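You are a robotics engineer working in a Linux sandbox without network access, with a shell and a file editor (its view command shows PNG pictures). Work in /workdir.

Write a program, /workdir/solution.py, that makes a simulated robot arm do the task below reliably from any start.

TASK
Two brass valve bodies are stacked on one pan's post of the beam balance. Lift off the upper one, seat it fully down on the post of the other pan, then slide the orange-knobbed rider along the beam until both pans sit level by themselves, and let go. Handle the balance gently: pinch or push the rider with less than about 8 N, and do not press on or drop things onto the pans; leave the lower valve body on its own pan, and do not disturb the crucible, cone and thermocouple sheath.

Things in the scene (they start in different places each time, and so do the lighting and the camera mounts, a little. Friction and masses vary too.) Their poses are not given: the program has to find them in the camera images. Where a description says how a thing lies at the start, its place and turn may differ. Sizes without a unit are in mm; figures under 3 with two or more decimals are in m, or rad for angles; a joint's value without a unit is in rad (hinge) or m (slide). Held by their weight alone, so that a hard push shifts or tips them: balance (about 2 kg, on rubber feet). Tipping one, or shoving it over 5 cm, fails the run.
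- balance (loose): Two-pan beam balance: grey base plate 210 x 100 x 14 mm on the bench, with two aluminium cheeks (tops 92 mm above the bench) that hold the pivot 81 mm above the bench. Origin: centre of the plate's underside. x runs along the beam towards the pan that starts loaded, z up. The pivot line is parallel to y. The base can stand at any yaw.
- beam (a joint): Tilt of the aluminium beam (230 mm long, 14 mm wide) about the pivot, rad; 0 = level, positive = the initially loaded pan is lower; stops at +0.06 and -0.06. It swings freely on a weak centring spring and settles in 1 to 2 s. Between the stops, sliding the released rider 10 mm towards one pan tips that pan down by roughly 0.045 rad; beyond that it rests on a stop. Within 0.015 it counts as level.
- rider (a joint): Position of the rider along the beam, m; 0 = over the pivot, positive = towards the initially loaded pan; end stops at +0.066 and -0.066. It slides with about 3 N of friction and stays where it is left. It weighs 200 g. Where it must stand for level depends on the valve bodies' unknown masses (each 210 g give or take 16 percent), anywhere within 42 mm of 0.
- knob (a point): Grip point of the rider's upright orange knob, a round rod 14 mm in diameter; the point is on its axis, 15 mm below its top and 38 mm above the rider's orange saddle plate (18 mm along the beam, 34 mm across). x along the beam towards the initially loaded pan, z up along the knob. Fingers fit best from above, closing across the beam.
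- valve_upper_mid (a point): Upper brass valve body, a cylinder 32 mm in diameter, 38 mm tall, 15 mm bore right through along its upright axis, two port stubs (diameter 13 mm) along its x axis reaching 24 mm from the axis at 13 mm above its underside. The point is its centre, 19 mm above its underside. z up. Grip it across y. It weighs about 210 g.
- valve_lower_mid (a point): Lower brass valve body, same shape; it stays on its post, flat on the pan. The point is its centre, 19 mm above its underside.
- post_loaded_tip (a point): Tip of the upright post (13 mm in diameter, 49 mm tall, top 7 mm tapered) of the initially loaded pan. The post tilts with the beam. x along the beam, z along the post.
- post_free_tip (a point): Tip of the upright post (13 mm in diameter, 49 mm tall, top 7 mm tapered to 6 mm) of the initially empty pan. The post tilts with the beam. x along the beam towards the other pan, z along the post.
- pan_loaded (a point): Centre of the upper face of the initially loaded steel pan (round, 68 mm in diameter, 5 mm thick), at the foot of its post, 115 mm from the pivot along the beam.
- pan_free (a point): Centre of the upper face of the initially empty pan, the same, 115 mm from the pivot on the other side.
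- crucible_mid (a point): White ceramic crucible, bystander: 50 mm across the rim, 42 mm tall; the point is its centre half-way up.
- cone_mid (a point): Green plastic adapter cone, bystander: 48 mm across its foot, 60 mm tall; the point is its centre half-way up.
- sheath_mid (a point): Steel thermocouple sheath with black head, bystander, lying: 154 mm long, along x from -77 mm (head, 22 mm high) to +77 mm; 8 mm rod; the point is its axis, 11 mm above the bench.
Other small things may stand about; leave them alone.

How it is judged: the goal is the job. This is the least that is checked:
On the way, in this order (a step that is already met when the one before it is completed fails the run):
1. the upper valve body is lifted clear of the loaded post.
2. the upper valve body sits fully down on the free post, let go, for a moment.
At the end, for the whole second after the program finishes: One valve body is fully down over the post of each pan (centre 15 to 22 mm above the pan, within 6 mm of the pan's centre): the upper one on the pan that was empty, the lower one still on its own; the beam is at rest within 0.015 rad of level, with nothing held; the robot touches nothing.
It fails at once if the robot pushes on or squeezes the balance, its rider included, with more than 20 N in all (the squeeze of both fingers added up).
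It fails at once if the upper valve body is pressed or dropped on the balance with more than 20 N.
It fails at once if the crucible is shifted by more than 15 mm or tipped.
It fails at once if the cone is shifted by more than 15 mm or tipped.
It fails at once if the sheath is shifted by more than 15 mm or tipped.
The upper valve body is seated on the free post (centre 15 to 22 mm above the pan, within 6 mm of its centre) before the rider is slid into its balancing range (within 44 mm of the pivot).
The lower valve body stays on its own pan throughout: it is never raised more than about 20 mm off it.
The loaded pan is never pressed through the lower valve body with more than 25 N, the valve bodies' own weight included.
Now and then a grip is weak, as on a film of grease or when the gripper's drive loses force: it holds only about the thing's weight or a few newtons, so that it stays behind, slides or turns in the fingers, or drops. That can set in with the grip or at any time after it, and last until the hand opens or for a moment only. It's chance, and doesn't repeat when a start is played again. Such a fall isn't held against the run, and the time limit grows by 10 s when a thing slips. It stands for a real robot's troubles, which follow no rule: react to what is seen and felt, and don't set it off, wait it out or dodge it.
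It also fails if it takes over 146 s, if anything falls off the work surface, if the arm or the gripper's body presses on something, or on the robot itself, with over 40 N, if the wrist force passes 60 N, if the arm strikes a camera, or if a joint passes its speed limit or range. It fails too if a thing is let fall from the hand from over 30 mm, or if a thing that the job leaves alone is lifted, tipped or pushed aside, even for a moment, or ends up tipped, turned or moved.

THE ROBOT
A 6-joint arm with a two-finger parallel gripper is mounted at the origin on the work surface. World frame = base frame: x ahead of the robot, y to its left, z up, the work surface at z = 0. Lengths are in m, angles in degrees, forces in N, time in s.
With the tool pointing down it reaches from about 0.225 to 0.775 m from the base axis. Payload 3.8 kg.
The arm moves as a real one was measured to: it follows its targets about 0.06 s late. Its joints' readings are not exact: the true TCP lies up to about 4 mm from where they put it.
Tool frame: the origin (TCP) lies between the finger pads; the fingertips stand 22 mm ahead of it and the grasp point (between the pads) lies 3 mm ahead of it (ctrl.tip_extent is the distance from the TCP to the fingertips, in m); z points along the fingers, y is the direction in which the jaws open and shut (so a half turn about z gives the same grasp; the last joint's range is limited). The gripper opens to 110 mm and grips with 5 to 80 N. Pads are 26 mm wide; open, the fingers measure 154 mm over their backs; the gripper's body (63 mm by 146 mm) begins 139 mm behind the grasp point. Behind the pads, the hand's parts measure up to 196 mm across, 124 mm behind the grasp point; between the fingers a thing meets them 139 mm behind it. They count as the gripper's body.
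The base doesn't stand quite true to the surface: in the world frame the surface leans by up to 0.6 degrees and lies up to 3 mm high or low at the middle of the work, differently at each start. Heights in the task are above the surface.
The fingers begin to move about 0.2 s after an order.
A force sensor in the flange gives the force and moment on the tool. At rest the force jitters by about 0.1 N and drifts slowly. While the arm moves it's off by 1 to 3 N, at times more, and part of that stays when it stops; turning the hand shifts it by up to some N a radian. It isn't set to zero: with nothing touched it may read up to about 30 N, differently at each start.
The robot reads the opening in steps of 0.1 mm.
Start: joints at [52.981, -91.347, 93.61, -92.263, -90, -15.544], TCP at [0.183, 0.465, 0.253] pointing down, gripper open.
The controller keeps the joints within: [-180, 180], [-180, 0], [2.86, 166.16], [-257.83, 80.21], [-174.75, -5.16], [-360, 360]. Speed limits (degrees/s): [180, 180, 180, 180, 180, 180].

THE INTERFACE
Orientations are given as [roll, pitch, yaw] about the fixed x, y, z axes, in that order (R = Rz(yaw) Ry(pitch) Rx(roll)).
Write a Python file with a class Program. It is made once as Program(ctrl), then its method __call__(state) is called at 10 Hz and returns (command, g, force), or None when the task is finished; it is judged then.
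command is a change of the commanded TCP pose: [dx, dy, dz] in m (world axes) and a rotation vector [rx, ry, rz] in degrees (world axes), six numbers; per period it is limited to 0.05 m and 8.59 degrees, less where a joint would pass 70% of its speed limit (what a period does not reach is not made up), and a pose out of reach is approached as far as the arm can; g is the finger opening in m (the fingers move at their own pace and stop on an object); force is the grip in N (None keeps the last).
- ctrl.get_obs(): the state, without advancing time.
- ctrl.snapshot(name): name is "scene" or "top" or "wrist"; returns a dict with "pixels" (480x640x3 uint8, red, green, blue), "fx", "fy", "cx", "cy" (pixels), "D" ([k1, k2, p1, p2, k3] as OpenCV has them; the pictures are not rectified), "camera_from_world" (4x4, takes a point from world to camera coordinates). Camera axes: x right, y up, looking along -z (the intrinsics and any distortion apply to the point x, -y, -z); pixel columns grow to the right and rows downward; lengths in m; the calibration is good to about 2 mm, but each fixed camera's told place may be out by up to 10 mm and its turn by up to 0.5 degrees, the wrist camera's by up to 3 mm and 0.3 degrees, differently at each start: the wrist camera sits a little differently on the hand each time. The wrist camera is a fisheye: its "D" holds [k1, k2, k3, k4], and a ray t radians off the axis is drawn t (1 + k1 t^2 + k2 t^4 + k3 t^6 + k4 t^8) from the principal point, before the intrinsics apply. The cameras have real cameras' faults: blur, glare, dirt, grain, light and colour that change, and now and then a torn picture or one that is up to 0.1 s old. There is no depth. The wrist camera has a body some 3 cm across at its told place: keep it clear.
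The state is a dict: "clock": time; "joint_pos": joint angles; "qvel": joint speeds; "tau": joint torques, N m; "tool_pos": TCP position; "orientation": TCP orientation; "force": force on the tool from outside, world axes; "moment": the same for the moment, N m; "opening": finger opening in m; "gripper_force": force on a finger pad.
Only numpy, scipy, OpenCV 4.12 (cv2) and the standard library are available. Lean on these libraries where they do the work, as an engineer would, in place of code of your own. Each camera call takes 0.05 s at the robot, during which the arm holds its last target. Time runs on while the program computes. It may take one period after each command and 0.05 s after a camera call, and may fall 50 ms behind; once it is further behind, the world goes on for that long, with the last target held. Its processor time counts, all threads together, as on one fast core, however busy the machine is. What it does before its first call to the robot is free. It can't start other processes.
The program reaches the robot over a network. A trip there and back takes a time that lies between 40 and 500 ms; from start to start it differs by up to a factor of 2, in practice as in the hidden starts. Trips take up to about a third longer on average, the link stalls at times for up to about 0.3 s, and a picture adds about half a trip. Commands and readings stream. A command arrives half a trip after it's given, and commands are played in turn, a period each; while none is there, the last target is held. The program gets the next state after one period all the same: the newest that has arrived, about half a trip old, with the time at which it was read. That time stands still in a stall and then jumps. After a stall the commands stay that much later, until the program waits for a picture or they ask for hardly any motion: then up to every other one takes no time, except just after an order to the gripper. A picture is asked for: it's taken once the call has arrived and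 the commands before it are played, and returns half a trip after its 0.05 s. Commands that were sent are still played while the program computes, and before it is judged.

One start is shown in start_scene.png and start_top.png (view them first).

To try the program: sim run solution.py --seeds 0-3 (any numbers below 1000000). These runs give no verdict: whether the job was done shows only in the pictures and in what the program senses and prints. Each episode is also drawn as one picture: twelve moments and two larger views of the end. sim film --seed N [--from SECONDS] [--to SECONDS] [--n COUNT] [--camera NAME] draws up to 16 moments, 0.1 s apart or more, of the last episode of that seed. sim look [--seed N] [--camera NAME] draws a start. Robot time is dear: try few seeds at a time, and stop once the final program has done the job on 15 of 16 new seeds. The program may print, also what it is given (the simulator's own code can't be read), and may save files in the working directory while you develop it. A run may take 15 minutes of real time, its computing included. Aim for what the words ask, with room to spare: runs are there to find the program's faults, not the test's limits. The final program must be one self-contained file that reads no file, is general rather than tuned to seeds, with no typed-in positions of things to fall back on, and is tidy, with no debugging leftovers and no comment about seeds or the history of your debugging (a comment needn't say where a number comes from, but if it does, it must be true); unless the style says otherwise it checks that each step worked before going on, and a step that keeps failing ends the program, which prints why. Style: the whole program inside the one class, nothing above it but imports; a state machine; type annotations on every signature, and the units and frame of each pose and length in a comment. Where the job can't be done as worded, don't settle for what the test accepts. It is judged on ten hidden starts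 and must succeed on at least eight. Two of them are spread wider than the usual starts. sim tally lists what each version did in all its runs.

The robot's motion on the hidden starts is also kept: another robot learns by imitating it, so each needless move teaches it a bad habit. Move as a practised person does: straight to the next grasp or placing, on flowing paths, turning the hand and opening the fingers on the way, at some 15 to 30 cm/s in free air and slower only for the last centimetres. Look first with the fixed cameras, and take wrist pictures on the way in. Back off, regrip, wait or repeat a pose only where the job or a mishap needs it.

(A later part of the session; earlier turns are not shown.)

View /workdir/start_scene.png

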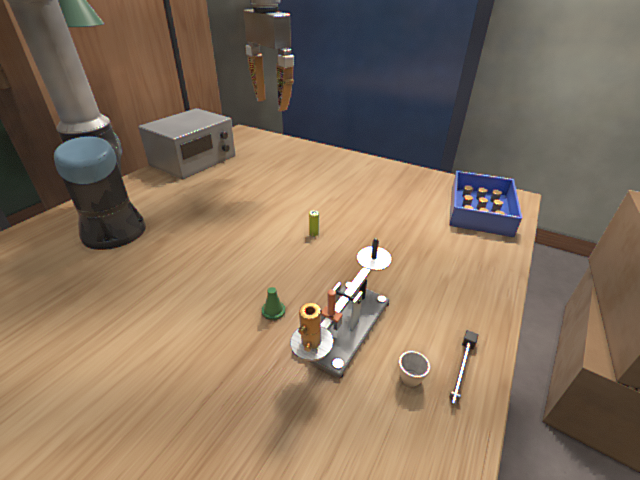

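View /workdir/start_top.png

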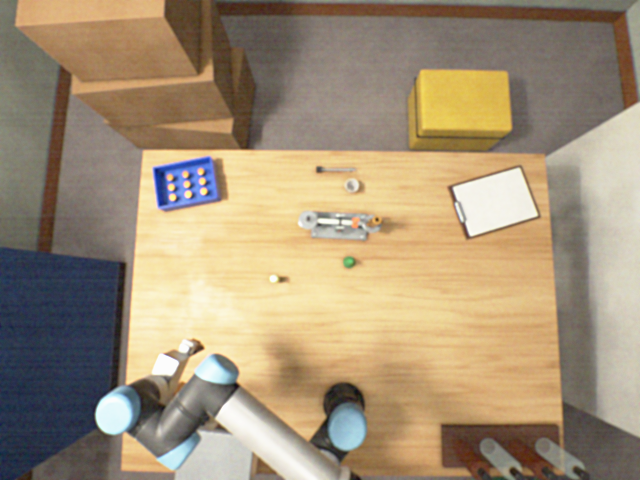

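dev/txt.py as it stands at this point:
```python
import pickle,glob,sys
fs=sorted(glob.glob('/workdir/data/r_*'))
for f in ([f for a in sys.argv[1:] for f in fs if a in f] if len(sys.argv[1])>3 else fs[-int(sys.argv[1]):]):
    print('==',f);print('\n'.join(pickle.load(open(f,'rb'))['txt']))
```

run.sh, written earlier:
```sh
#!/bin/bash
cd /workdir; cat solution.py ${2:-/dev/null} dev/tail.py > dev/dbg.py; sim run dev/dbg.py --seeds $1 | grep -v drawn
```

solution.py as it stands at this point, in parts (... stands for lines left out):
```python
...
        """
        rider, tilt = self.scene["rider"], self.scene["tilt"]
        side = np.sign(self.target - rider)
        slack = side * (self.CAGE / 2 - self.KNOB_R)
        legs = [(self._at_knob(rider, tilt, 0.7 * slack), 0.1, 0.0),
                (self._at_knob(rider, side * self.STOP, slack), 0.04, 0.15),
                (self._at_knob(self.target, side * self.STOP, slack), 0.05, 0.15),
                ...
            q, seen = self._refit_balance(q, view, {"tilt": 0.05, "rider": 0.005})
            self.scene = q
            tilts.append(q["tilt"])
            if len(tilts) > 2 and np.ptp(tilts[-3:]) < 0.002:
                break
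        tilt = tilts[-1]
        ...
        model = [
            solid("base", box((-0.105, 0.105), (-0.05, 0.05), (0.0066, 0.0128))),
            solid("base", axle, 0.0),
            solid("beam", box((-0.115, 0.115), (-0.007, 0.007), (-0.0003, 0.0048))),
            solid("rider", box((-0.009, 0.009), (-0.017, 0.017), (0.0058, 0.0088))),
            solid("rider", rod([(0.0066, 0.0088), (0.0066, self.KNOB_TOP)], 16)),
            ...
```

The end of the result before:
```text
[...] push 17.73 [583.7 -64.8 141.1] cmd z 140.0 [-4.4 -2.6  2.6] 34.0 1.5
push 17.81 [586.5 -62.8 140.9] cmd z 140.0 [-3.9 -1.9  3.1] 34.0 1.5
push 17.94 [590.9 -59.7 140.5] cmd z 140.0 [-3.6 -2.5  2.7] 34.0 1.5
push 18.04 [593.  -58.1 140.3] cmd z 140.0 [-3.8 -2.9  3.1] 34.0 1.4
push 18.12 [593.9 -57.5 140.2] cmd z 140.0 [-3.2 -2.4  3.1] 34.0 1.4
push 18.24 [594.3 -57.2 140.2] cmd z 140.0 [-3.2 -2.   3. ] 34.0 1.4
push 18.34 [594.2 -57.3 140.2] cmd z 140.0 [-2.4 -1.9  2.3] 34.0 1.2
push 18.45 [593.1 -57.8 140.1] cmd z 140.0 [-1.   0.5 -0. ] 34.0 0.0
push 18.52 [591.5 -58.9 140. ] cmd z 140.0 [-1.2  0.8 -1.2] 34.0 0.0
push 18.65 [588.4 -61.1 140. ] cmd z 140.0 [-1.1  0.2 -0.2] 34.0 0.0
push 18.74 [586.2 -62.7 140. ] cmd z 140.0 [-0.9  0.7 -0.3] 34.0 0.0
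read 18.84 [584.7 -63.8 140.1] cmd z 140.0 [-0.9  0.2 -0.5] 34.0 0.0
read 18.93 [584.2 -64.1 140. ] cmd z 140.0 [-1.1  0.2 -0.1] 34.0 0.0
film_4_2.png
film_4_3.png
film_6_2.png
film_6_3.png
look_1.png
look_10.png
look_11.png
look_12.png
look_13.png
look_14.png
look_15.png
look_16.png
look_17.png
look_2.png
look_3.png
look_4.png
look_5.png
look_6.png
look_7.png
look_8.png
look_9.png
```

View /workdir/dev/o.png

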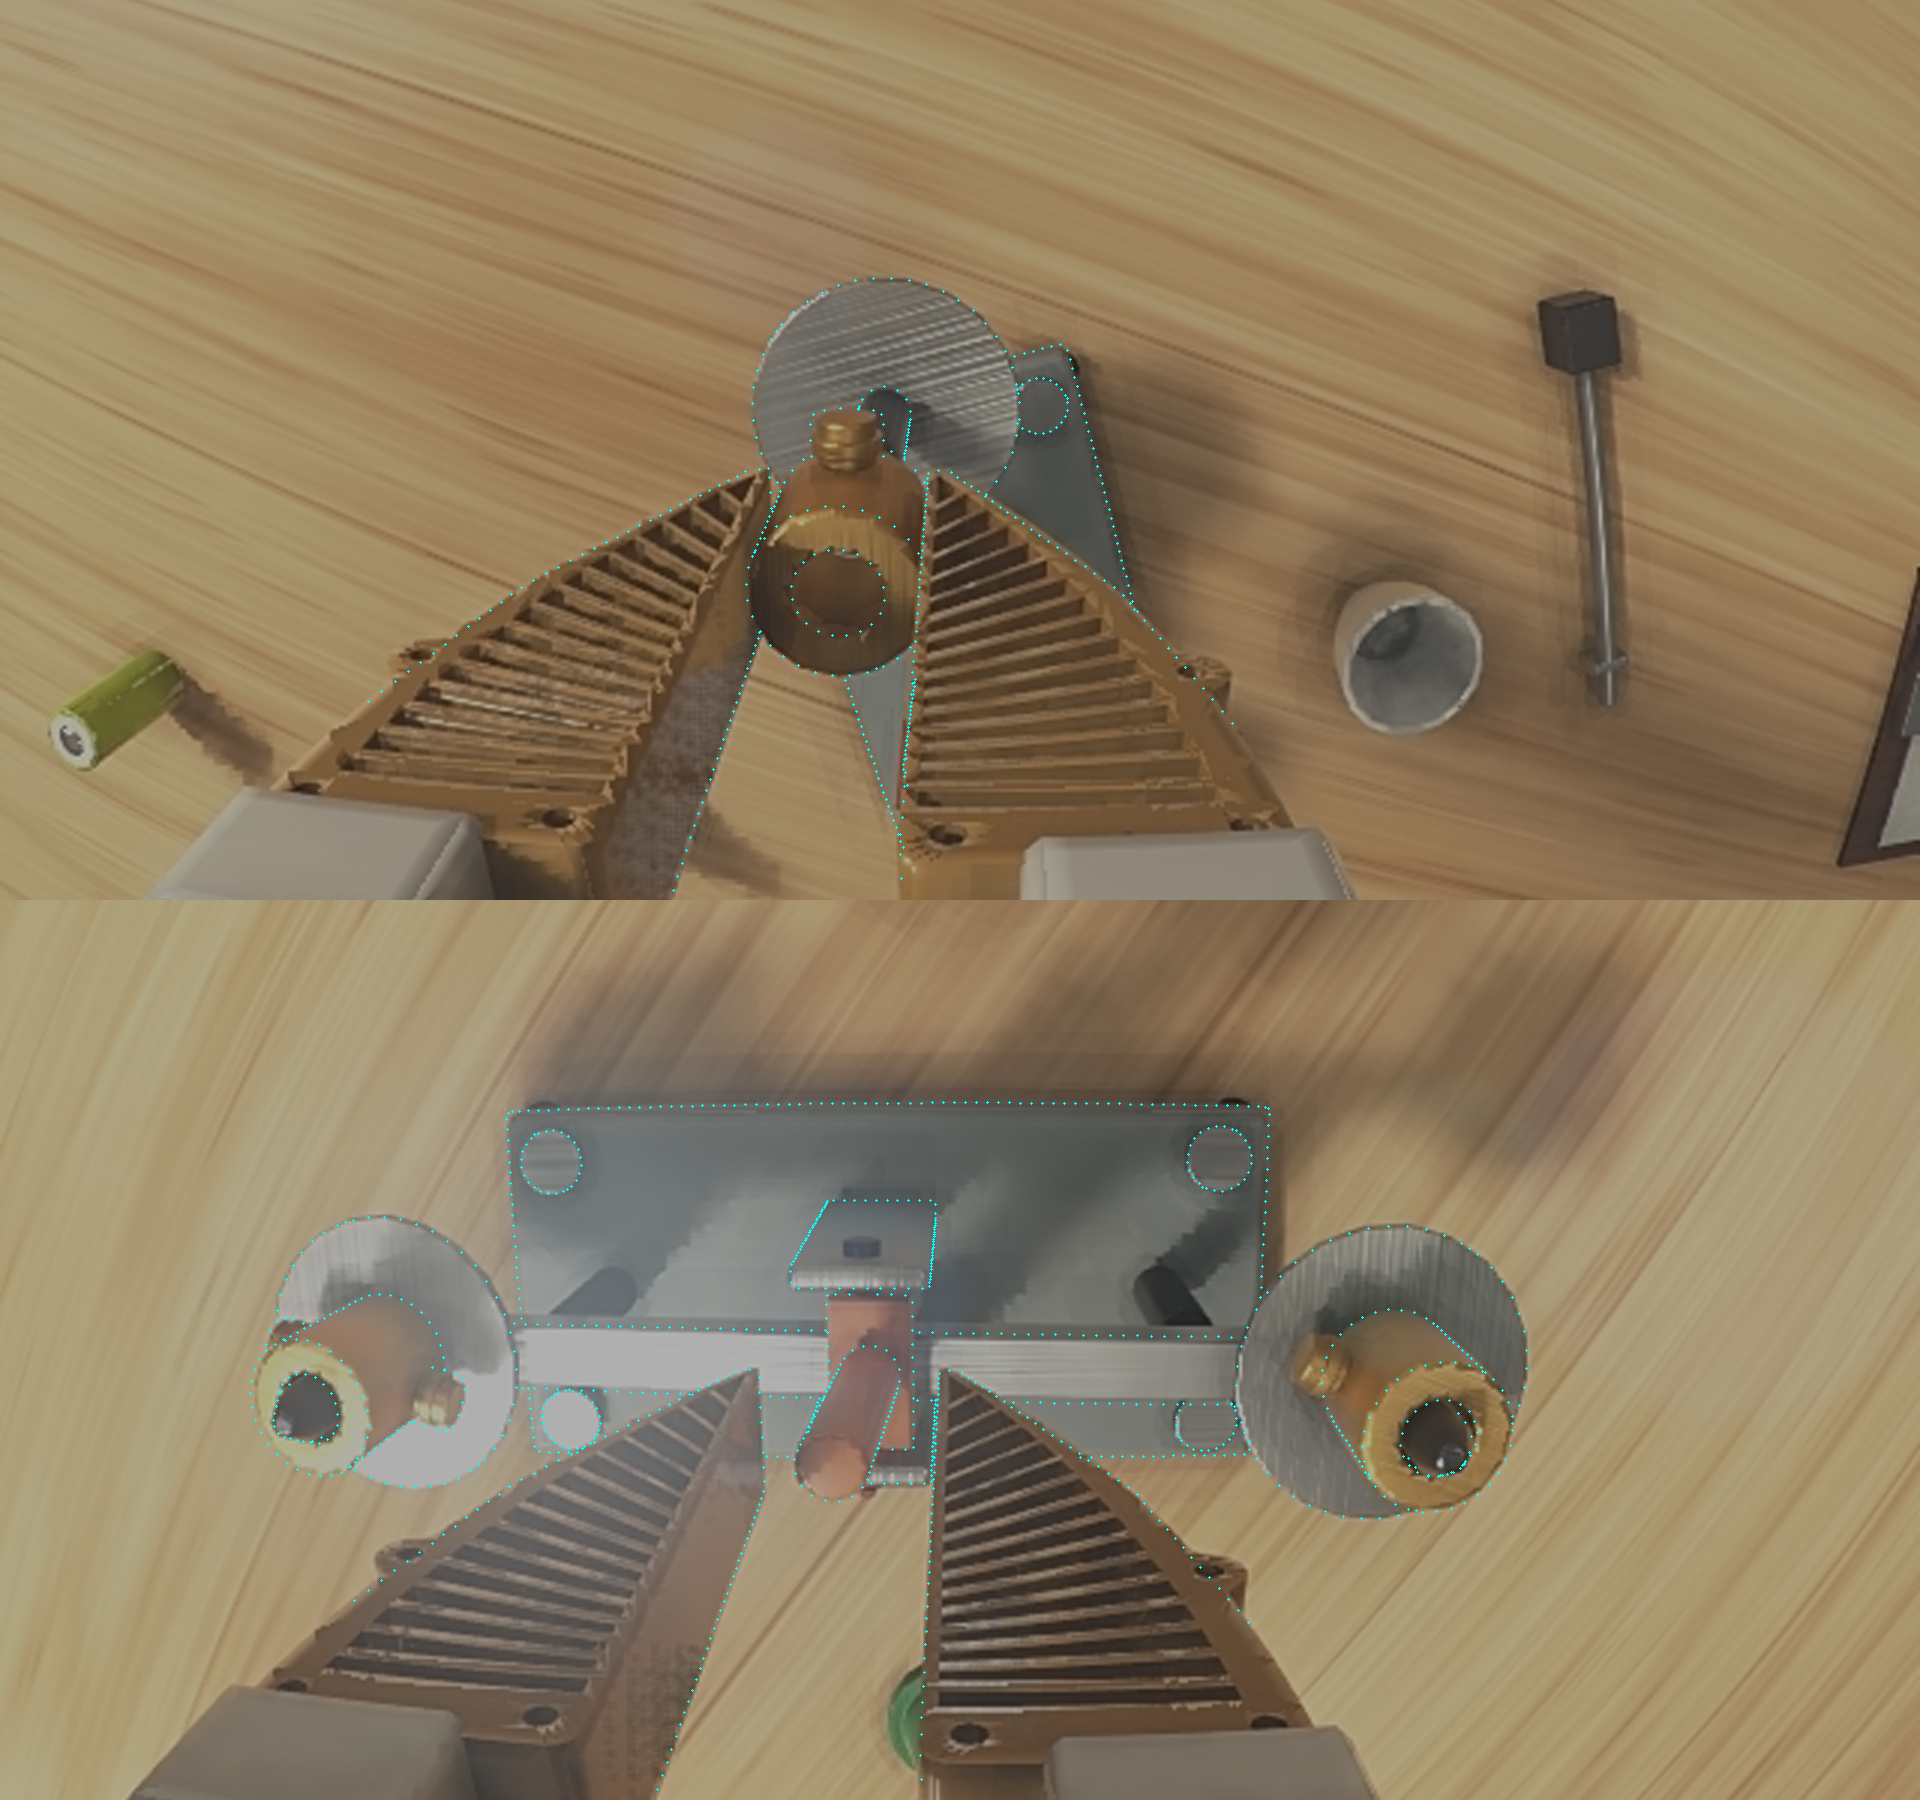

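```bash
cd /workdir; python3 - <<'E'
s=open('solution.py').read()
s=s.replace("(-0.0003, 0.0048)","(0.0, 0.001)")
s=s.replace("slack = side * (self.CAGE / 2 - self.KNOB_R)","slack = side * (self.CAGE / 2 - self.KNOB_R + 0.0016)")
s=s.replace("(self._at_knob(rider, tilt, 0.7 * slack), 0.1, 0.0)","(self._at_knob(rider, tilt, 0.5 * slack), 0.1, 0.0)")
s=s.replace("len(tilts) > 2 and np.ptp(tilts[-3:]) < 0.002","len(tilts) > 1 and np.ptp(tilts[-2:]) < 0.002")
open('solution.py','w').write(s)
E
dev/run.sh 10-17; python3 dev/txt.py 8
```

```text
seed 10: ran (29.11 s, 0.66 s of it while the program computed)
  peaks (forces smoothed over 0.04 s; joint_speed as a share of its limit): {'wrist_N': 4.55, 'joint_speed': 0.35}
  printed:
    done: the beam is level
    data/r_217961_142a.pkl locate approach grasp carry aim seat inspect push read push read leave | tilt 0.0032 
seed 11: ran (39.98 s, 0.62 s of it while the program computed)
  peaks (forces smoothed over 0.04 s; joint_speed as a share of its limit): {'wrist_N': 4.9, 'joint_speed': 0.36}
  printed:
    done: the beam is level
    data/r_217961_ac1c.pkl locate approach grasp carry aim seat inspect push read push read push read push read leave | tilt 0.0052 
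seed 12: ran (30.38 s, 0.5 s of it while the program computed)
  peaks (forces smoothed over 0.04 s; joint_speed as a share of its limit): {'wrist_N': 4.63, 'joint_speed': 0.48}
  printed:
    done: the beam is level
    data/r_217961_1650.pkl locate approach grasp carry aim seat inspect push read push read leave | tilt 0.0062 
seed 13: ran (35.63 s, 0.45 s of it while the program computed)
  peaks (forces smoothed over 0.04 s; joint_speed as a share of its limit): {'wrist_N': 4.57, 'joint_speed': 0.48}
  printed:
    done: the beam is level
    data/r_217961_6134.pkl locate approach grasp carry aim seat inspect push read push read push read leave | tilt 0.0016 
seed 14: ran (30.62 s, 0.42 s of it while the program computed)
  peaks (forces smoothed over 0.04 s; joint_speed as a share of its limit): {'wrist_N': 4.7, 'joint_speed': 0.46}
  printed:
    done: the beam is level
    data/r_218060_020f.pkl locate approach grasp carry aim seat inspect push read push read leave | tilt -0.0016 
seed 15: ran (34.06 s, 0.37 s of it while the program computed)
  peaks (forces smoothed over 0.04 s; joint_speed as a share of its limit): {'wrist_N': 4.58, 'joint_speed': 0.45}
  printed:
    done: the beam is level
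    data/r_218063_ffc1.pkl locate approach grasp carry aim seat inspect push read push read push read leave | tilt -0.0061 
seed 16: ran (33.63 s, 0.45 s of it while the program computed)
  peaks (forces smoothed over 0.04 s; joint_speed as a share of its limit): {'wrist_N': 4.49, 'joint_speed': 0.47}
  printed:
    done: the beam is level
    data/r_218084_b9e5.pkl locate approach grasp carry aim seat inspect push read push read push read leave | tilt 0.0049 
seed 17: ran (35.93 s, 0.51 s of it while the program computed)
  peaks (forces smoothed over 0.04 s; joint_speed as a share of its limit): {'wrist_N': 4.45, 'joint_speed': 0.44}
  printed:
    done: the beam is level
    data/r_218091_f630.pkl locate approach grasp carry aim seat inspect push read push read push read leave | tilt -0.0019 
8 run
== /workdir/data/r_217961_142a.pkl
0.0 LOCATE op 110.6 gf 0.0 
0.0 APPROACH op 110.6 gf 0.0 
   4.5 mx=-2.0 my=-1.5 mz=-0.0 | lef 0.69 rig 0.32
   4.5 x=545.7 y=-15.6 z=-6.5 roll=-10.0 pitch=5.7 yaw=4125.1 | bas 0.76 bea 0.90 loa 0.78 fre 0.48 rid 0.38 low 0.61 upp 0.75
   4.5 x=545.8 y=-15.6 z=-6.3 roll=-8.6 pitch=1.5 yaw=4124.1 rider=57.7 lx=0.5 ly=0.3 ux=0.3 uy=0.4 uyaw=-122.4 | bas 0.80 bea 0.91 loa 0.82 fre 0.48 rid 0.84 low 0.60 upp 0.73 stu 0.42
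4.5 GRASP op 70.0 gf 0.0 
6.9 CARRY op 29.9 gf 8.0 
8.8 AIM op 28.9 gf 20.0 
   9.5 x=549.1 y=-17.4 z=-5.2 roll=-6.8 pitch=-5.0 yaw=4125.0 | bas 0.68 bea 0.18 loa 0.00 fre 0.68 rid 0.00 low 0.00
   9.5 ux=0.3 uy=-0.2 uz=-29.3 upitch=-6.4 uyaw=8.9 | upp 0.47 stu 0.48
9.5 SEAT op 29.9 gf 8.0 
12.2 INSPECT op 29.9 gf 8.0 
   15.0 x=547.1 y=-15.5 z=-4.9 roll=-8.1 pitch=-2.8 yaw=4123.1 rider=58.1 | bas 0.68 bea 0.73 loa 0.71 fre 0.74 rid 0.69 low 0.57 upp 0.77
   15.0 ux=-1.0 uy=-0.5 uz=-1.6 | upp 0.88
15.0 PUSH op 34.0 gf 0.0 target 0.0
19.3 READ op 34.0 gf 0.0 
   19.9 x=547.7 y=-15.8 z=-5.1 roll=-10.9 pitch=-0.5 yaw=4124.8 tilt=-28.8 rider=-0.0 | bas 0.70 bea 0.42 loa 0.77 fre 0.75 rid 0.66 low 0.69 upp 0.70
   20.6 x=547.7 y=-15.7 z=-5.2 roll=-12.4 pitch=-0.0 yaw=4124.7 tilt=-17.3 rider=-0.1 | bas 0.70 bea 0.42 loa 0.78 fre 0.74 rid 0.66 low 0.75 upp 0.69
   21.2 x=547.7 y=-15.7 z=-5.2 roll=-12.1 pitch=-0.2 yaw=4124.4 tilt=-11.7 rider=-0.1 | bas 0.70 bea 0.42 loa 0.76 fre 0.78 rid 0.64 low 0.74 upp 0.68
   21.9 x=547.8 y=-15.7 z=-5.1 roll=-11.7 pitch=-0.8 yaw=4124.7 tilt=-10.5 rider=-0.1 | bas 0.70 bea 0.42 loa 0.75 fre 0.80 rid 0.68 low 0.71 upp 0.61
21.9 PUSH op 34.0 gf 0.0 target 2.3
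24.0 READ op 34.0 gf 0.0 
   24.7 x=547.6 y=-15.5 z=-5.2 roll=-12.7 pitch=-0.7 yaw=4124.3 tilt=15.9 rider=2.2 | bas 0.69 bea 0.41 loa 0.76 fre 0.79 rid 0.66 low 0.77 upp 0.61
   25.4 x=547.6 y=-15.5 z=-5.2 roll=-12.5 pitch=-0.7 yaw=4124.2 tilt=7.8 rider=2.2 | bas 0.69 bea 0.40 loa 0.75 fre 0.73 rid 0.67 low 0.76 upp 0.64
   26.1 x=547.6 y=-15.5 z=-5.2 roll=-12.4 pitch=0.1 yaw=4124.1 tilt=3.5 rider=2.2 | bas 0.69 bea 0.42 loa 0.76 fre 0.77 rid 0.68 low 0.76 upp 0.64
   26.8 x=547.6 y=-15.5 z=-5.2 roll=-12.4 pitch=-0.1 yaw=4124.2 tilt=3.2 rider=2.2 | bas 0.70 bea 0.40 loa 0.75 fre 0.77 rid 0.68 low 0.75 upp 0.60
26.8 LEAVE op 34.0 gf 0.0 
END done: the beam is level 27.4
== /workdir/data/r_217961_1650.pkl
0.0 LOCATE op 110.6 gf 0.0 
0.0 APPROACH op 110.6 gf 0.0 
   4.9 mx=0.7 my=-0.2 mz=2.0 | lef 0.74 rig 0.73
   4.9 x=525.1 y=20.9 z=-4.5 roll=4.2 pitch=-0.1 yaw=4308.3 | bas 0.76 bea 0.81 loa 0.81 fre 0.00 rid 0.32 low 0.64 upp 0.74
   4.9 x=525.2 y=21.0 z=-4.6 roll=5.1 pitch=-2.8 yaw=4308.2 rider=51.2 lx=-0.5 ly=0.3 ux=0.5 uy=0.2 uyaw=21.4 | bas 0.76 bea 0.87 loa 0.82 fre 0.00 rid 0.83 low 0.65 upp 0.70 stu 0.51
4.9 GRASP op 70.0 gf 0.0 
7.2 CARRY op 29.9 gf 8.0 
9.1 AIM op 28.9 gf 20.0 
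   10.0 x=528.4 y=19.5 z=-3.3 roll=6.9 pitch=-9.2 yaw=4309.6 | bas 0.69 bea 0.86 loa 0.00 fre 0.83 rid 0.67 low 0.00
   10.0 ux=0.2 uy=0.1 uz=-29.3 upitch=-5.1 uyaw=18.0 | upp 0.53 stu 0.51
10.0 SEAT op 29.9 gf 8.0 
12.7 INSPECT op 29.9 gf 8.0 
   15.8 x=527.0 y=20.3 z=-3.3 roll=7.9 pitch=-8.3 yaw=4308.1 rider=51.3 | bas 0.75 bea 0.42 loa 0.73 fre 0.83 rid 0.78 low 0.53 upp 0.60
   15.8 ux=-0.5 uy=0.1 uz=-1.9 | upp 0.61
15.8 PUSH op 34.0 gf 0.0 target 0.0
20.0 READ op 34.0 gf 0.0 
   20.8 x=527.7 y=20.3 z=-2.9 roll=9.8 pitch=-5.5 yaw=4307.8 tilt=-51.0 rider=0.1 | bas 0.62 bea 0.38 loa 0.75 fre 0.79 rid 0.71 low 0.55 upp 0.51
   21.6 x=527.7 y=20.3 z=-2.9 roll=10.0 pitch=-5.4 yaw=4308.4 tilt=-48.1 rider=0.1 | bas 0.63 bea 0.36 loa 0.73 fre 0.80 rid 0.68 low 0.50 upp 0.50
   22.3 x=527.8 y=20.2 z=-3.0 roll=10.6 pitch=-5.2 yaw=4308.7 tilt=-47.4 rider=0.1 | bas 0.66 bea 0.38 loa 0.73 fre 0.74 rid 0.69 low 0.53 upp 0.50
22.3 PUSH op 34.0 gf 0.0 target 10.6
24.7 READ op 34.0 gf 0.0 
   25.5 x=527.7 y=20.4 z=-3.1 roll=10.0 pitch=-7.6 yaw=4308.1 tilt=20.5 rider=10.7 | bas 0.67 bea 0.34 loa 0.80 fre 0.79 rid 0.55 low 0.43 upp 0.51
   26.4 x=527.7 y=20.3 z=-3.2 roll=10.6 pitch=-7.3 yaw=4308.6 tilt=10.4 rider=10.6 | bas 0.67 bea 0.35 loa 0.79 fre 0.78 rid 0.51 low 0.40 upp 0.49
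   27.1 x=527.6 y=20.4 z=-3.1 roll=10.0 pitch=-7.7 yaw=4308.0 tilt=7.0 rider=10.6 | bas 0.65 bea 0.35 loa 0.76 fre 0.81 rid 0.59 low 0.44 upp 0.49
   27.9 x=527.6 y=20.4 z=-3.1 roll=9.6 pitch=-7.9 yaw=4308.0 tilt=6.2 rider=10.6 | bas 0.66 bea 0.34 loa 0.72 fre 0.85 rid 0.61 low 0.41 upp 0.51
27.9 LEAVE op 34.0 gf 0.0 
END done: the beam is level 28.6
== /workdir/data/r_217961_6134.pkl
0.0 LOCATE op 110.6 gf 0.0 
0.0 APPROACH op 110.6 gf 0.0 
   5.3 mx=-0.9 my=1.9 mz=0.4 | lef 0.61 rig 0.62
   5.3 x=694.1 y=-20.7 z=-6.3 roll=-7.5 pitch=7.9 yaw=4817.0 | bas 0.79 bea 0.80 loa 0.81 fre 0.00 rid 0.27 low 0.56 upp 0.73
   5.3 x=694.1 y=-20.7 z=-6.3 roll=-7.4 pitch=4.2 yaw=4817.0 rider=51.0 lx=0.2 ly=0.0 ux=0.8 uy=0.1 uyaw=253.5 | bas 0.81 bea 0.82 loa 0.81 fre 0.00 rid 0.79 low 0.64 upp 0.68 stu 0.35
5.3 GRASP op 70.0 gf 0.0 
7.5 CARRY op 29.9 gf 8.0 
9.4 AIM op 28.8 gf 20.0 
   10.2 x=697.4 y=-20.8 z=-6.3 roll=-5.6 pitch=-3.1 yaw=4819.2 | bas 0.52 bea 0.80 loa 0.14 fre 0.79 rid 0.72 low 0.00
   10.2 ux=-0.0 uy=0.8 uz=-29.5 upitch=-2.4 uyaw=37.4 | upp 0.48 stu 0.42
10.2 SEAT op 29.9 gf 8.0 
12.9 INSPECT op 29.9 gf 8.0 
   15.9 x=693.5 y=-21.2 z=-5.3 roll=-9.5 pitch=0.4 yaw=4818.2 rider=51.1 | bas 0.74 bea 0.45 loa 0.72 fre 0.76 rid 0.79 low 0.70 upp 0.70
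   15.9 ux=-0.4 uy=0.2 uz=-2.7 | upp 0.71
15.9 PUSH op 34.0 gf 0.0 target 0.0
20.1 READ op 34.0 gf 0.0 
   20.8 x=694.4 y=-21.1 z=-5.3 roll=-9.7 pitch=4.4 yaw=4818.7 tilt=-61.5 rider=0.1 | bas 0.72 bea 0.32 loa 0.79 fre 0.77 rid 0.70 low 0.64 upp 0.57
   21.5 x=694.4 y=-21.0 z=-5.3 roll=-9.7 pitch=5.2 yaw=4818.9 tilt=-61.6 rider=0.0 | bas 0.72 bea 0.32 loa 0.79 fre 0.77 rid 0.67 low 0.66 upp 0.57
21.5 PUSH op 34.0 gf 0.0 target 24.7
24.4 READ op 34.0 gf 0.0 
   25.1 x=694.0 y=-20.9 z=-5.3 roll=-9.1 pitch=4.6 yaw=4819.1 tilt=-24.1 rider=24.5 | bas 0.72 bea 0.33 loa 0.74 fre 0.79 rid 0.82 low 0.64 upp 0.55
   25.9 x=694.0 y=-21.0 z=-5.4 roll=-9.2 pitch=5.7 yaw=4819.2 tilt=-44.6 rider=24.5 | bas 0.72 bea 0.36 loa 0.73 fre 0.75 rid 0.77 low 0.64 upp 0.56
   26.6 x=694.0 y=-21.0 z=-5.3 roll=-8.7 pitch=5.6 yaw=4819.2 tilt=-51.1 rider=24.5 | bas 0.73 bea 0.36 loa 0.79 fre 0.73 rid 0.79 low 0.63 upp 0.59
   27.2 x=694.1 y=-21.0 z=-5.4 roll=-8.8 pitch=5.6 yaw=4819.2 tilt=-53.4 rider=24.5 | bas 0.73 bea 0.37 loa 0.77 fre 0.72 rid 0.77 low 0.64 upp 0.59
   28.0 x=694.0 y=-21.0 z=-5.4 roll=-9.0 pitch=5.8 yaw=4819.2 tilt=-54.7 rider=24.5 | bas 0.73 bea 0.35 loa 0.75 fre 0.72 rid 0.76 low 0.62 upp 0.59
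28.0 PUSH op 34.0 gf 0.0 target 36.6
30.3 READ op 34.0 gf 0.0 
   31.0 x=693.8 y=-21.0 z=-5.3 roll=-9.5 pitch=3.8 yaw=4818.7 tilt=16.6 rider=36.3 | bas 0.74 bea 0.33 loa 0.74 fre 0.73 rid 0.79 low 0.60 upp 0.55
   31.8 x=693.8 y=-21.0 z=-5.3 roll=-9.4 pitch=3.8 yaw=4818.7 tilt=7.3 rider=36.3 | bas 0.74 bea 0.34 loa 0.73 fre 0.77 rid 0.79 low 0.64 upp 0.57
   32.5 x=693.8 y=-21.0 z=-5.3 roll=-9.5 pitch=4.1 yaw=4818.7 tilt=3.2 rider=36.3 | bas 0.73 bea 0.34 loa 0.76 fre 0.77 rid 0.80 low 0.62 upp 0.55
   33.2 x=693.8 y=-21.0 z=-5.3 roll=-10.0 pitch=3.5 yaw=4818.7 tilt=1.6 rider=36.4 | bas 0.73 bea 0.33 loa 0.76 fre 0.76 rid 0.83 low 0.60 upp 0.57
33.2 LEAVE op 34.0 gf 0.0 
END done: the beam is level 33.9
== /workdir/data/r_217961_ac1c.pkl
0.0 LOCATE op 110.6 gf 0.0 
0.0 APPROACH op 110.6 gf 0.0 
   4.8 mx=-2.8 my=1.3 mz=-1.9 | lef 0.71 rig 0.82
   4.8 x=524.8 y=-85.9 z=-5.7 roll=8.3 pitch=2.0 yaw=3373.8 | bas 0.75 bea 0.77 loa 0.79 fre 0.00 rid 0.30 low 0.62 upp 0.68
   4.8 x=524.7 y=-85.9 z=-5.8 roll=8.2 pitch=-0.4 yaw=3373.6 rider=59.0 lx=-0.8 ly=0.1 ux=0.4 uy=0.0 uyaw=-43.8 | bas 0.75 bea 0.78 loa 0.81 fre 0.00 rid 0.83 low 0.59 upp 0.69 stu 0.36
4.8 GRASP op 70.0 gf 0.0 
7.2 CARRY op 29.9 gf 8.0 
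9.1 AIM op 29.1 gf 20.0 
   9.9 x=525.6 y=-88.6 z=-5.9 roll=13.0 pitch=-3.8 yaw=3375.0 | bas 0.78 bea 0.74 loa 0.00 fre 0.83 rid 0.71 low 0.00
   9.9 ux=0.4 uy=0.3 uz=-29.0 upitch=11.5 uyaw=12.3 | upp 0.46 stu 0.37
9.9 SEAT op 29.9 gf 8.0 
12.7 INSPECT op 29.9 gf 8.0 
   15.9 x=524.1 y=-85.3 z=-5.8 roll=2.7 pitch=-2.8 yaw=3373.6 rider=58.9 | bas 0.74 bea 0.34 loa 0.75 fre 0.73 rid 0.63 low 0.51 upp 0.72
   15.9 ux=-0.0 uy=0.4 uz=-0.6 | upp 0.75
15.9 PUSH op 34.0 gf 0.0 target 0.0
20.1 READ op 34.0 gf 0.0 
   21.0 x=524.4 y=-85.9 z=-5.6 roll=2.9 pitch=0.3 yaw=3373.6 tilt=-60.1 rider=0.7 | bas 0.71 bea 0.33 loa 0.76 fre 0.73 rid 0.73 low 0.67 upp 0.71
   21.8 x=524.4 y=-85.9 z=-5.6 roll=2.8 pitch=1.0 yaw=3373.6 tilt=-60.0 rider=0.6 | bas 0.71 bea 0.34 loa 0.76 fre 0.74 rid 0.76 low 0.68 upp 0.71
21.8 PUSH op 34.0 gf 0.0 target 24.6
24.7 READ op 34.0 gf 0.0 
   25.6 x=524.4 y=-85.4 z=-5.7 roll=2.1 pitch=-0.7 yaw=3374.0 tilt=56.2 rider=25.2 | bas 0.71 bea 0.31 loa 0.76 fre 0.73 rid 0.77 low 0.66 upp 0.72
   26.4 x=524.4 y=-85.4 z=-5.7 roll=1.9 pitch=-1.3 yaw=3374.0 tilt=56.6 rider=25.2 | bas 0.71 bea 0.32 loa 0.76 fre 0.75 rid 0.76 low 0.66 upp 0.72
26.4 PUSH op 34.0 gf 0.0 target 2.6
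29.2 READ op 34.0 gf 0.0 
   30.0 x=524.4 y=-85.9 z=-5.7 roll=3.4 pitch=0.8 yaw=3373.5 tilt=-54.0 rider=3.1 | bas 0.67 bea 0.31 loa 0.78 fre 0.72 rid 0.66 low 0.64 upp 0.71
   30.8 x=524.4 y=-85.9 z=-5.7 roll=3.5 pitch=1.1 yaw=3373.2 tilt=-49.9 rider=3.0 | bas 0.65 bea 0.32 loa 0.80 fre 0.71 rid 0.69 low 0.67 upp 0.71
   31.7 x=524.4 y=-85.9 z=-5.7 roll=3.4 pitch=1.1 yaw=3373.2 tilt=-48.3 rider=3.0 | bas 0.65 bea 0.32 loa 0.78 fre 0.72 rid 0.68 low 0.71 upp 0.73
31.7 PUSH op 34.0 gf 0.0 target 13.7
34.0 READ op 34.0 gf 0.0 
   34.7 x=524.4 y=-85.6 z=-5.7 roll=1.9 pitch=-0.4 yaw=3373.5 tilt=19.7 rider=14.4 | bas 0.71 bea 0.25 loa 0.74 fre 0.74 rid 0.69 low 0.68 upp 0.69
   35.9 x=524.4 y=-85.6 z=-5.7 roll=2.1 pitch=-0.1 yaw=3373.5 tilt=8.7 rider=14.3 | bas 0.70 bea 0.28 loa 0.74 fre 0.74 rid 0.74 low 0.67 upp 0.72
   36.7 x=524.4 y=-85.6 z=-5.6 roll=1.8 pitch=-0.0 yaw=3373.8 tilt=5.7 rider=14.4 | bas 0.69 bea 0.28 loa 0.73 fre 0.74 rid 0.74 low 0.70 upp 0.70
   37.5 x=524.4 y=-85.6 z=-5.6 roll=1.7 pitch=0.3 yaw=3373.6 tilt=5.2 rider=14.3 | bas 0.69 bea 0.28 loa 0.69 fre 0.74 rid 0.72 low 0.69 upp 0.69
37.5 LEAVE op 34.0 gf 0.0 
END done: the beam is level 38.2
== /workdir/data/r_218060_020f.pkl
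0.0 LOCATE op 110.6 gf 0.0 
0.0 APPROACH op 110.6 gf 0.0 
   4.5 mx=-1.5 my=0.8 mz=1.0 | lef 0.67 rig 0.71
   4.5 x=500.4 y=-142.4 z=-4.5 roll=7.8 pitch=10.3 yaw=2246.5 | bas 0.63 bea 0.87 loa 0.71 fre 0.71 rid 0.55 low 0.67 upp 0.75
   4.5 x=500.4 y=-142.0 z=-3.7 roll=6.6 pitch=8.4 yaw=2247.2 rider=58.8 lx=0.8 ly=-0.3 ux=0.4 uy=-0.3 uyaw=-382.9 | bas 0.65 bea 0.87 loa 0.70 fre 0.77 rid 0.78 low 0.63 upp 0.73 stu 0.44
4.5 GRASP op 70.0 gf 0.0 
7.0 CARRY op 29.9 gf 8.0 
8.9 AIM op 28.8 gf 20.0 
   9.7 x=497.5 y=-143.2 z=-4.3 roll=5.4 pitch=3.5 yaw=2246.1 | bas 0.67 bea 0.58 loa 0.47 fre 0.82 rid 0.68 low 0.00
   9.7 ux=-0.5 uy=0.4 uz=-29.4 upitch=-7.0 uyaw=-32.5 | upp 0.55 stu 0.44
9.7 SEAT op 29.9 gf 8.0 
12.4 INSPECT op 29.9 gf 8.0 
   15.3 x=499.4 y=-141.8 z=-4.8 roll=1.0 pitch=1.1 yaw=2245.1 rider=59.4 | bas 0.68 bea 0.81 loa 0.69 fre 0.76 rid 0.77 low 0.71 upp 0.66
   15.3 ux=-0.7 uy=0.8 uz=-1.9 | upp 0.76
15.3 PUSH op 34.0 gf 0.0 target 0.0
19.5 READ op 34.0 gf 0.0 
   20.3 x=498.5 y=-142.1 z=-5.0 roll=2.2 pitch=0.5 yaw=2245.2 tilt=-3.3 rider=-0.7 | bas 0.62 bea 0.46 loa 0.68 fre 0.77 rid 0.67 low 0.70 upp 0.64
   21.2 x=498.6 y=-142.1 z=-5.0 roll=2.1 pitch=0.7 yaw=2245.8 tilt=13.3 rider=-0.8 | bas 0.63 bea 0.44 loa 0.66 fre 0.74 rid 0.66 low 0.71 upp 0.65
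   22.1 x=498.5 y=-142.1 z=-4.9 roll=2.9 pitch=0.9 yaw=2245.8 tilt=17.8 rider=-0.9 | bas 0.64 bea 0.42 loa 0.65 fre 0.75 rid 0.65 low 0.69 upp 0.63
   22.9 x=498.6 y=-142.0 z=-5.0 roll=1.9 pitch=1.6 yaw=2246.0 tilt=18.8 rider=-0.9 | bas 0.63 bea 0.45 loa 0.66 fre 0.67 rid 0.65 low 0.73 upp 0.65
22.9 PUSH op 34.0 gf 0.0 target -5.1
24.9 READ op 34.0 gf 0.0 
   25.7 x=498.4 y=-142.1 z=-4.9 roll=2.7 pitch=2.0 yaw=2246.3 tilt=-17.9 rider=-5.4 | bas 0.60 bea 0.51 loa 0.64 fre 0.74 rid 0.77 low 0.74 upp 0.63
   26.5 x=498.4 y=-142.1 z=-4.9 roll=3.1 pitch=1.6 yaw=2246.0 tilt=-6.2 rider=-5.4 | bas 0.60 bea 0.51 loa 0.65 fre 0.75 rid 0.79 low 0.72 upp 0.62
   27.2 x=498.4 y=-142.1 z=-4.9 roll=2.9 pitch=1.6 yaw=2246.2 tilt=-3.0 rider=-5.4 | bas 0.61 bea 0.49 loa 0.63 fre 0.74 rid 0.74 low 0.70 upp 0.64
   28.1 x=498.4 y=-142.1 z=-4.9 roll=2.7 pitch=1.2 yaw=2246.0 tilt=-1.6 rider=-5.4 | bas 0.62 bea 0.46 loa 0.69 fre 0.73 rid 0.78 low 0.75 upp 0.63
28.1 LEAVE op 34.0 gf 0.0 
END done: the beam is level 28.8
== /workdir/data/r_218063_ffc1.pkl
0.0 LOCATE op 110.6 gf 0.0 
0.0 APPROACH op 110.6 gf 0.0 
   4.5 mx=-0.1 my=-2.7 mz=2.2 | lef 0.54 rig 0.62
   4.5 x=537.6 y=-15.8 z=-9.9 roll=-8.1 pitch=6.0 yaw=3472.4 | bas 0.75 bea 0.84 loa 0.74 fre 0.00 rid 0.55 low 0.43 upp 0.67
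   4.5 x=537.7 y=-15.7 z=-9.6 roll=-8.8 pitch=0.3 yaw=3473.3 rider=57.4 lx=-0.0 ly=-0.5 ux=0.7 uy=-0.1 uyaw=319.3 | bas 0.75 bea 0.84 loa 0.81 fre 0.00 rid 0.82 low 0.56 upp 0.67 stu 0.36
4.5 GRASP op 70.0 gf 0.0 
6.9 CARRY op 29.9 gf 8.0 
8.8 AIM op 29.1 gf 20.0 
   9.6 x=538.7 y=-18.8 z=-8.0 roll=-5.3 pitch=-6.9 yaw=3475.1 | bas 0.62 bea 0.69 loa 0.51 fre 0.66 rid 0.68 low 0.00
   9.6 ux=0.1 uy=-0.2 uz=-29.3 upitch=-14.2 uyaw=5.1 | upp 0.61 stu 0.50
9.6 SEAT op 29.9 gf 8.0 
12.3 INSPECT op 29.9 gf 8.0 
   15.2 x=539.4 y=-17.6 z=-7.6 roll=-1.2 pitch=-2.0 yaw=3473.3 rider=57.5 | bas 0.67 bea 0.68 loa 0.72 fre 0.73 rid 0.71 low 0.62 upp 0.54
   15.2 ux=-0.6 uy=0.7 uz=-3.0 | upp 0.67
15.2 PUSH op 34.0 gf 0.0 target 0.0
19.5 READ op 34.0 gf 0.0 
   20.3 x=539.9 y=-18.2 z=-7.6 roll=4.0 pitch=0.2 yaw=3473.9 tilt=-64.1 rider=0.0 | bas 0.66 bea 0.39 loa 0.80 fre 0.72 rid 0.58 low 0.62 upp 0.50
   21.0 x=539.9 y=-18.3 z=-7.6 roll=4.9 pitch=0.4 yaw=3474.3 tilt=-63.8 rider=-0.0 | bas 0.65 bea 0.35 loa 0.83 fre 0.71 rid 0.61 low 0.64 upp 0.50
21.0 PUSH op 34.0 gf 0.0 target 25.5
23.9 READ op 34.0 gf 0.0 
   24.7 x=539.8 y=-17.7 z=-7.7 roll=2.4 pitch=-1.1 yaw=3473.5 tilt=49.0 rider=25.4 | bas 0.64 bea 0.34 loa 0.76 fre 0.66 rid 0.76 low 0.67 upp 0.52
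   25.5 x=539.8 y=-17.6 z=-7.7 roll=1.6 pitch=-1.3 yaw=3473.5 tilt=46.9 rider=25.4 | bas 0.65 bea 0.37 loa 0.81 fre 0.69 rid 0.72 low 0.69 upp 0.53
   26.2 x=539.8 y=-17.7 z=-7.7 roll=2.3 pitch=-1.3 yaw=3473.3 tilt=45.6 rider=25.4 | bas 0.65 bea 0.34 loa 0.78 fre 0.67 rid 0.73 low 0.70 upp 0.52
26.2 PUSH op 34.0 gf 0.0 target 15.2
28.5 READ op 34.0 gf 0.0 
   29.3 x=539.9 y=-18.0 z=-7.6 roll=3.5 pitch=-0.9 yaw=3473.5 tilt=-20.5 rider=15.0 | bas 0.62 bea 0.30 loa 0.79 fre 0.71 rid 0.69 low 0.63 upp 0.50
   30.1 x=539.8 y=-17.9 z=-7.6 roll=3.0 pitch=-1.0 yaw=3473.3 tilt=-10.7 rider=15.1 | bas 0.61 bea 0.31 loa 0.75 fre 0.73 rid 0.70 low 0.63 upp 0.52
   30.9 x=539.9 y=-18.0 z=-7.6 roll=3.3 pitch=-0.6 yaw=3473.4 tilt=-7.0 rider=15.0 | bas 0.63 bea 0.31 loa 0.75 fre 0.72 rid 0.69 low 0.64 upp 0.47
   31.6 x=539.9 y=-17.9 z=-7.6 roll=3.3 pitch=-0.4 yaw=3473.5 tilt=-6.1 rider=15.0 | bas 0.61 bea 0.28 loa 0.75 fre 0.72 rid 0.70 low 0.65 upp 0.47
31.6 LEAVE op 34.0 gf 0.0 
END done: the beam is level 32.3
== /workdir/data/r_218084_b9e5.pkl
0.0 LOCATE op 110.6 gf 0.0 
0.0 APPROACH op 110.6 gf 0.0 
   5.0 mx=-2.4 my=-0.1 mz=-0.2 | lef 0.76 rig 0.64
   5.0 x=608.5 y=3.9 z=-1.3 roll=-6.2 pitch=1.9 yaw=5354.0 | bas 0.79 bea 0.77 loa 0.81 fre 0.00 rid 0.29 low 0.69 upp 0.69
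   5.0 x=608.6 y=3.8 z=-1.2 roll=-7.2 pitch=-0.1 yaw=5354.3 rider=51.7 lx=-0.2 ly=-0.2 ux=0.3 uy=-0.1 uyaw=116.2 | bas 0.80 bea 0.75 loa 0.81 fre 0.00 rid 0.74 low 0.72 upp 0.67 stu 0.42
5.0 GRASP op 70.0 gf 0.0 
7.2 CARRY op 29.9 gf 8.0 
9.1 AIM op 28.9 gf 20.0 
   9.8 x=611.9 y=5.2 z=-0.2 roll=-4.9 pitch=-6.8 yaw=5355.1 | bas 0.72 bea 0.81 loa 0.00 fre 0.80 rid 0.62 low 0.00
   9.8 ux=0.3 uy=0.0 uz=-29.3 upitch=-2.2 uyaw=35.4 | upp 0.44 stu 0.48
9.8 SEAT op 29.9 gf 8.0 
12.6 INSPECT op 29.9 gf 8.0 
   15.4 x=609.2 y=4.6 z=-0.3 roll=-4.7 pitch=1.5 yaw=5356.0 rider=51.7 | bas 0.67 bea 0.67 loa 0.75 fre 0.78 rid 0.75 low 0.74 upp 0.69
   15.4 ux=-0.2 uy=-0.0 uz=-1.3 | upp 0.77
15.4 PUSH op 34.0 gf 0.0 target 0.0
19.6 READ op 34.0 gf 0.0 
   20.3 x=609.8 y=5.1 z=-0.1 roll=-5.2 pitch=0.2 yaw=5355.3 tilt=41.3 rider=0.5 | bas 0.66 bea 0.62 loa 0.81 fre 0.72 rid 0.73 low 0.77 upp 0.56
   20.9 x=609.8 y=5.1 z=-0.1 roll=-5.5 pitch=-0.9 yaw=5354.9 tilt=60.9 rider=0.6 | bas 0.65 bea 0.66 loa 0.82 fre 0.75 rid 0.76 low 0.76 upp 0.53
   21.5 x=609.8 y=5.1 z=-0.1 roll=-5.2 pitch=-1.7 yaw=5354.6 tilt=60.1 rider=0.7 | bas 0.67 bea 0.57 loa 0.77 fre 0.75 rid 0.73 low 0.75 upp 0.51
21.5 PUSH op 34.0 gf 0.0 target -23.4
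24.4 READ op 34.0 gf 0.0 
   25.0 x=610.1 y=5.2 z=-0.0 roll=-4.9 pitch=1.1 yaw=5355.5 tilt=-41.3 rider=-23.2 | bas 0.72 bea 0.63 loa 0.78 fre 0.71 rid 0.57 low 0.74 upp 0.52
   25.8 x=610.1 y=5.2 z=0.0 roll=-5.9 pitch=1.4 yaw=5355.4 tilt=-35.4 rider=-23.3 | bas 0.70 bea 0.61 loa 0.79 fre 0.74 rid 0.57 low 0.74 upp 0.51
   26.4 x=610.1 y=5.2 z=-0.0 roll=-5.7 pitch=1.5 yaw=5355.4 tilt=-34.7 rider=-23.3 | bas 0.72 bea 0.59 loa 0.81 fre 0.72 rid 0.61 low 0.74 upp 0.50
26.4 PUSH op 34.0 gf 0.0 target -15.6
28.6 READ op 34.0 gf 0.0 
   29.3 x=610.0 y=5.4 z=-0.0 roll=-5.0 pitch=-0.3 yaw=5354.9 tilt=19.4 rider=-15.2 | bas 0.72 bea 0.64 loa 0.79 fre 0.71 rid 0.56 low 0.73 upp 0.47
   29.9 x=610.0 y=5.3 z=-0.0 roll=-5.0 pitch=-0.5 yaw=5354.9 tilt=9.1 rider=-15.1 | bas 0.72 bea 0.58 loa 0.75 fre 0.75 rid 0.51 low 0.73 upp 0.50
   30.6 x=610.0 y=5.3 z=-0.0 roll=-5.4 pitch=-0.3 yaw=5355.0 tilt=5.9 rider=-15.2 | bas 0.71 bea 0.58 loa 0.77 fre 0.73 rid 0.52 low 0.75 upp 0.50
   31.2 x=610.0 y=5.3 z=-0.0 roll=-5.3 pitch=-0.2 yaw=5355.0 tilt=4.9 rider=-15.2 | bas 0.71 bea 0.62 loa 0.79 fre 0.74 rid 0.52 low 0.73 upp 0.48
31.2 LEAVE op 34.0 gf 0.0 
END done: the beam is level 31.9
== /workdir/data/r_218091_f630.pkl
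0.0 LOCATE op 110.6 gf 0.0 
0.0 APPROACH op 110.6 gf 0.0 
   5.2 mx=0.6 my=-0.3 mz=1.1 | lef 0.53 rig 0.57
   5.2 x=546.8 y=18.2 z=-3.9 roll=3.9 pitch=10.4 yaw=5476.4 | bas 0.72 bea 0.68 loa 0.69 fre 0.00 rid 0.29 low 0.65 upp 0.70
   5.2 x=546.8 y=18.3 z=-3.8 roll=4.5 pitch=7.1 yaw=5476.3 rider=51.0 lx=0.3 ly=0.2 ux=0.6 uy=0.1 uyaw=65.7 | bas 0.72 bea 0.70 loa 0.72 fre 0.00 rid 0.81 low 0.66 upp 0.66 stu 0.38
5.2 GRASP op 70.0 gf 0.0 
7.6 CARRY op 29.9 gf 8.0 
9.5 AIM op 28.9 gf 20.0 
   10.5 x=549.3 y=19.7 z=-2.8 roll=4.9 pitch=1.5 yaw=5477.2 | bas 0.57 bea 0.65 loa 0.00 fre 0.48 rid 0.57 low 0.00
   10.5 ux=0.2 uy=0.5 uz=-29.4 upitch=-8.5 uyaw=31.0 | upp 0.55 stu 0.52
10.5 SEAT op 29.9 gf 8.0 
13.2 INSPECT op 29.9 gf 8.0 
   16.4 x=546.6 y=17.6 z=-3.1 roll=4.2 pitch=4.8 yaw=5475.3 rider=50.9 | bas 0.70 bea 0.41 loa 0.71 fre 0.72 rid 0.76 low 0.67 upp 0.68
   16.4 ux=0.2 uy=-0.0 uz=-1.9 | upp 0.73
16.4 PUSH op 34.0 gf 0.0 target 0.0
20.5 READ op 34.0 gf 0.0 
   21.3 x=547.0 y=18.1 z=-2.8 roll=4.4 pitch=5.3 yaw=5474.9 tilt=-59.8 rider=0.2 | bas 0.68 bea 0.36 loa 0.76 fre 0.80 rid 0.71 low 0.73 upp 0.59
   22.1 x=547.0 y=18.1 z=-2.8 roll=4.3 pitch=5.3 yaw=5474.8 tilt=-60.1 rider=0.2 | bas 0.71 bea 0.35 loa 0.76 fre 0.81 rid 0.70 low 0.69 upp 0.58
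22.1 PUSH op 34.0 gf 0.0 target 24.3
25.0 READ op 34.0 gf 0.0 
   25.8 x=546.9 y=18.1 z=-3.3 roll=5.0 pitch=7.1 yaw=5476.9 tilt=44.9 rider=23.6 | bas 0.65 bea 0.39 loa 0.65 fre 0.62 rid 0.79 low 0.76 upp 0.54
   26.8 x=546.9 y=18.1 z=-3.3 roll=5.0 pitch=7.6 yaw=5476.8 tilt=41.0 rider=23.6 | bas 0.64 bea 0.40 loa 0.65 fre 0.64 rid 0.80 low 0.75 upp 0.55
   27.6 x=546.9 y=18.1 z=-3.4 roll=4.9 pitch=7.4 yaw=5476.9 tilt=40.0 rider=23.6 | bas 0.65 bea 0.40 loa 0.64 fre 0.66 rid 0.81 low 0.77 upp 0.55
27.6 PUSH op 34.0 gf 0.0 target 14.7
29.9 READ op 34.0 gf 0.0 
   30.8 x=546.9 y=18.0 z=-2.8 roll=4.2 pitch=6.1 yaw=5475.6 tilt=-17.7 rider=14.8 | bas 0.64 bea 0.33 loa 0.75 fre 0.72 rid 0.71 low 0.71 upp 0.60
   31.6 x=546.9 y=18.0 z=-2.9 roll=3.8 pitch=5.5 yaw=5475.3 tilt=-5.7 rider=14.8 | bas 0.63 bea 0.38 loa 0.69 fre 0.69 rid 0.74 low 0.72 upp 0.56
   32.5 x=546.9 y=18.0 z=-2.9 roll=4.1 pitch=5.2 yaw=5475.2 tilt=-2.5 rider=14.8 | bas 0.62 bea 0.39 loa 0.67 fre 0.71 rid 0.77 low 0.76 upp 0.55
   33.4 x=546.9 y=18.0 z=-2.9 roll=4.3 pitch=5.8 yaw=5475.6 tilt=-1.9 rider=14.7 | bas 0.63 bea 0.38 loa 0.72 fre 0.72 rid 0.74 low 0.72 upp 0.60
33.4 LEAVE op 34.0 gf 0.0 
END done: the beam is level 34.1
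```

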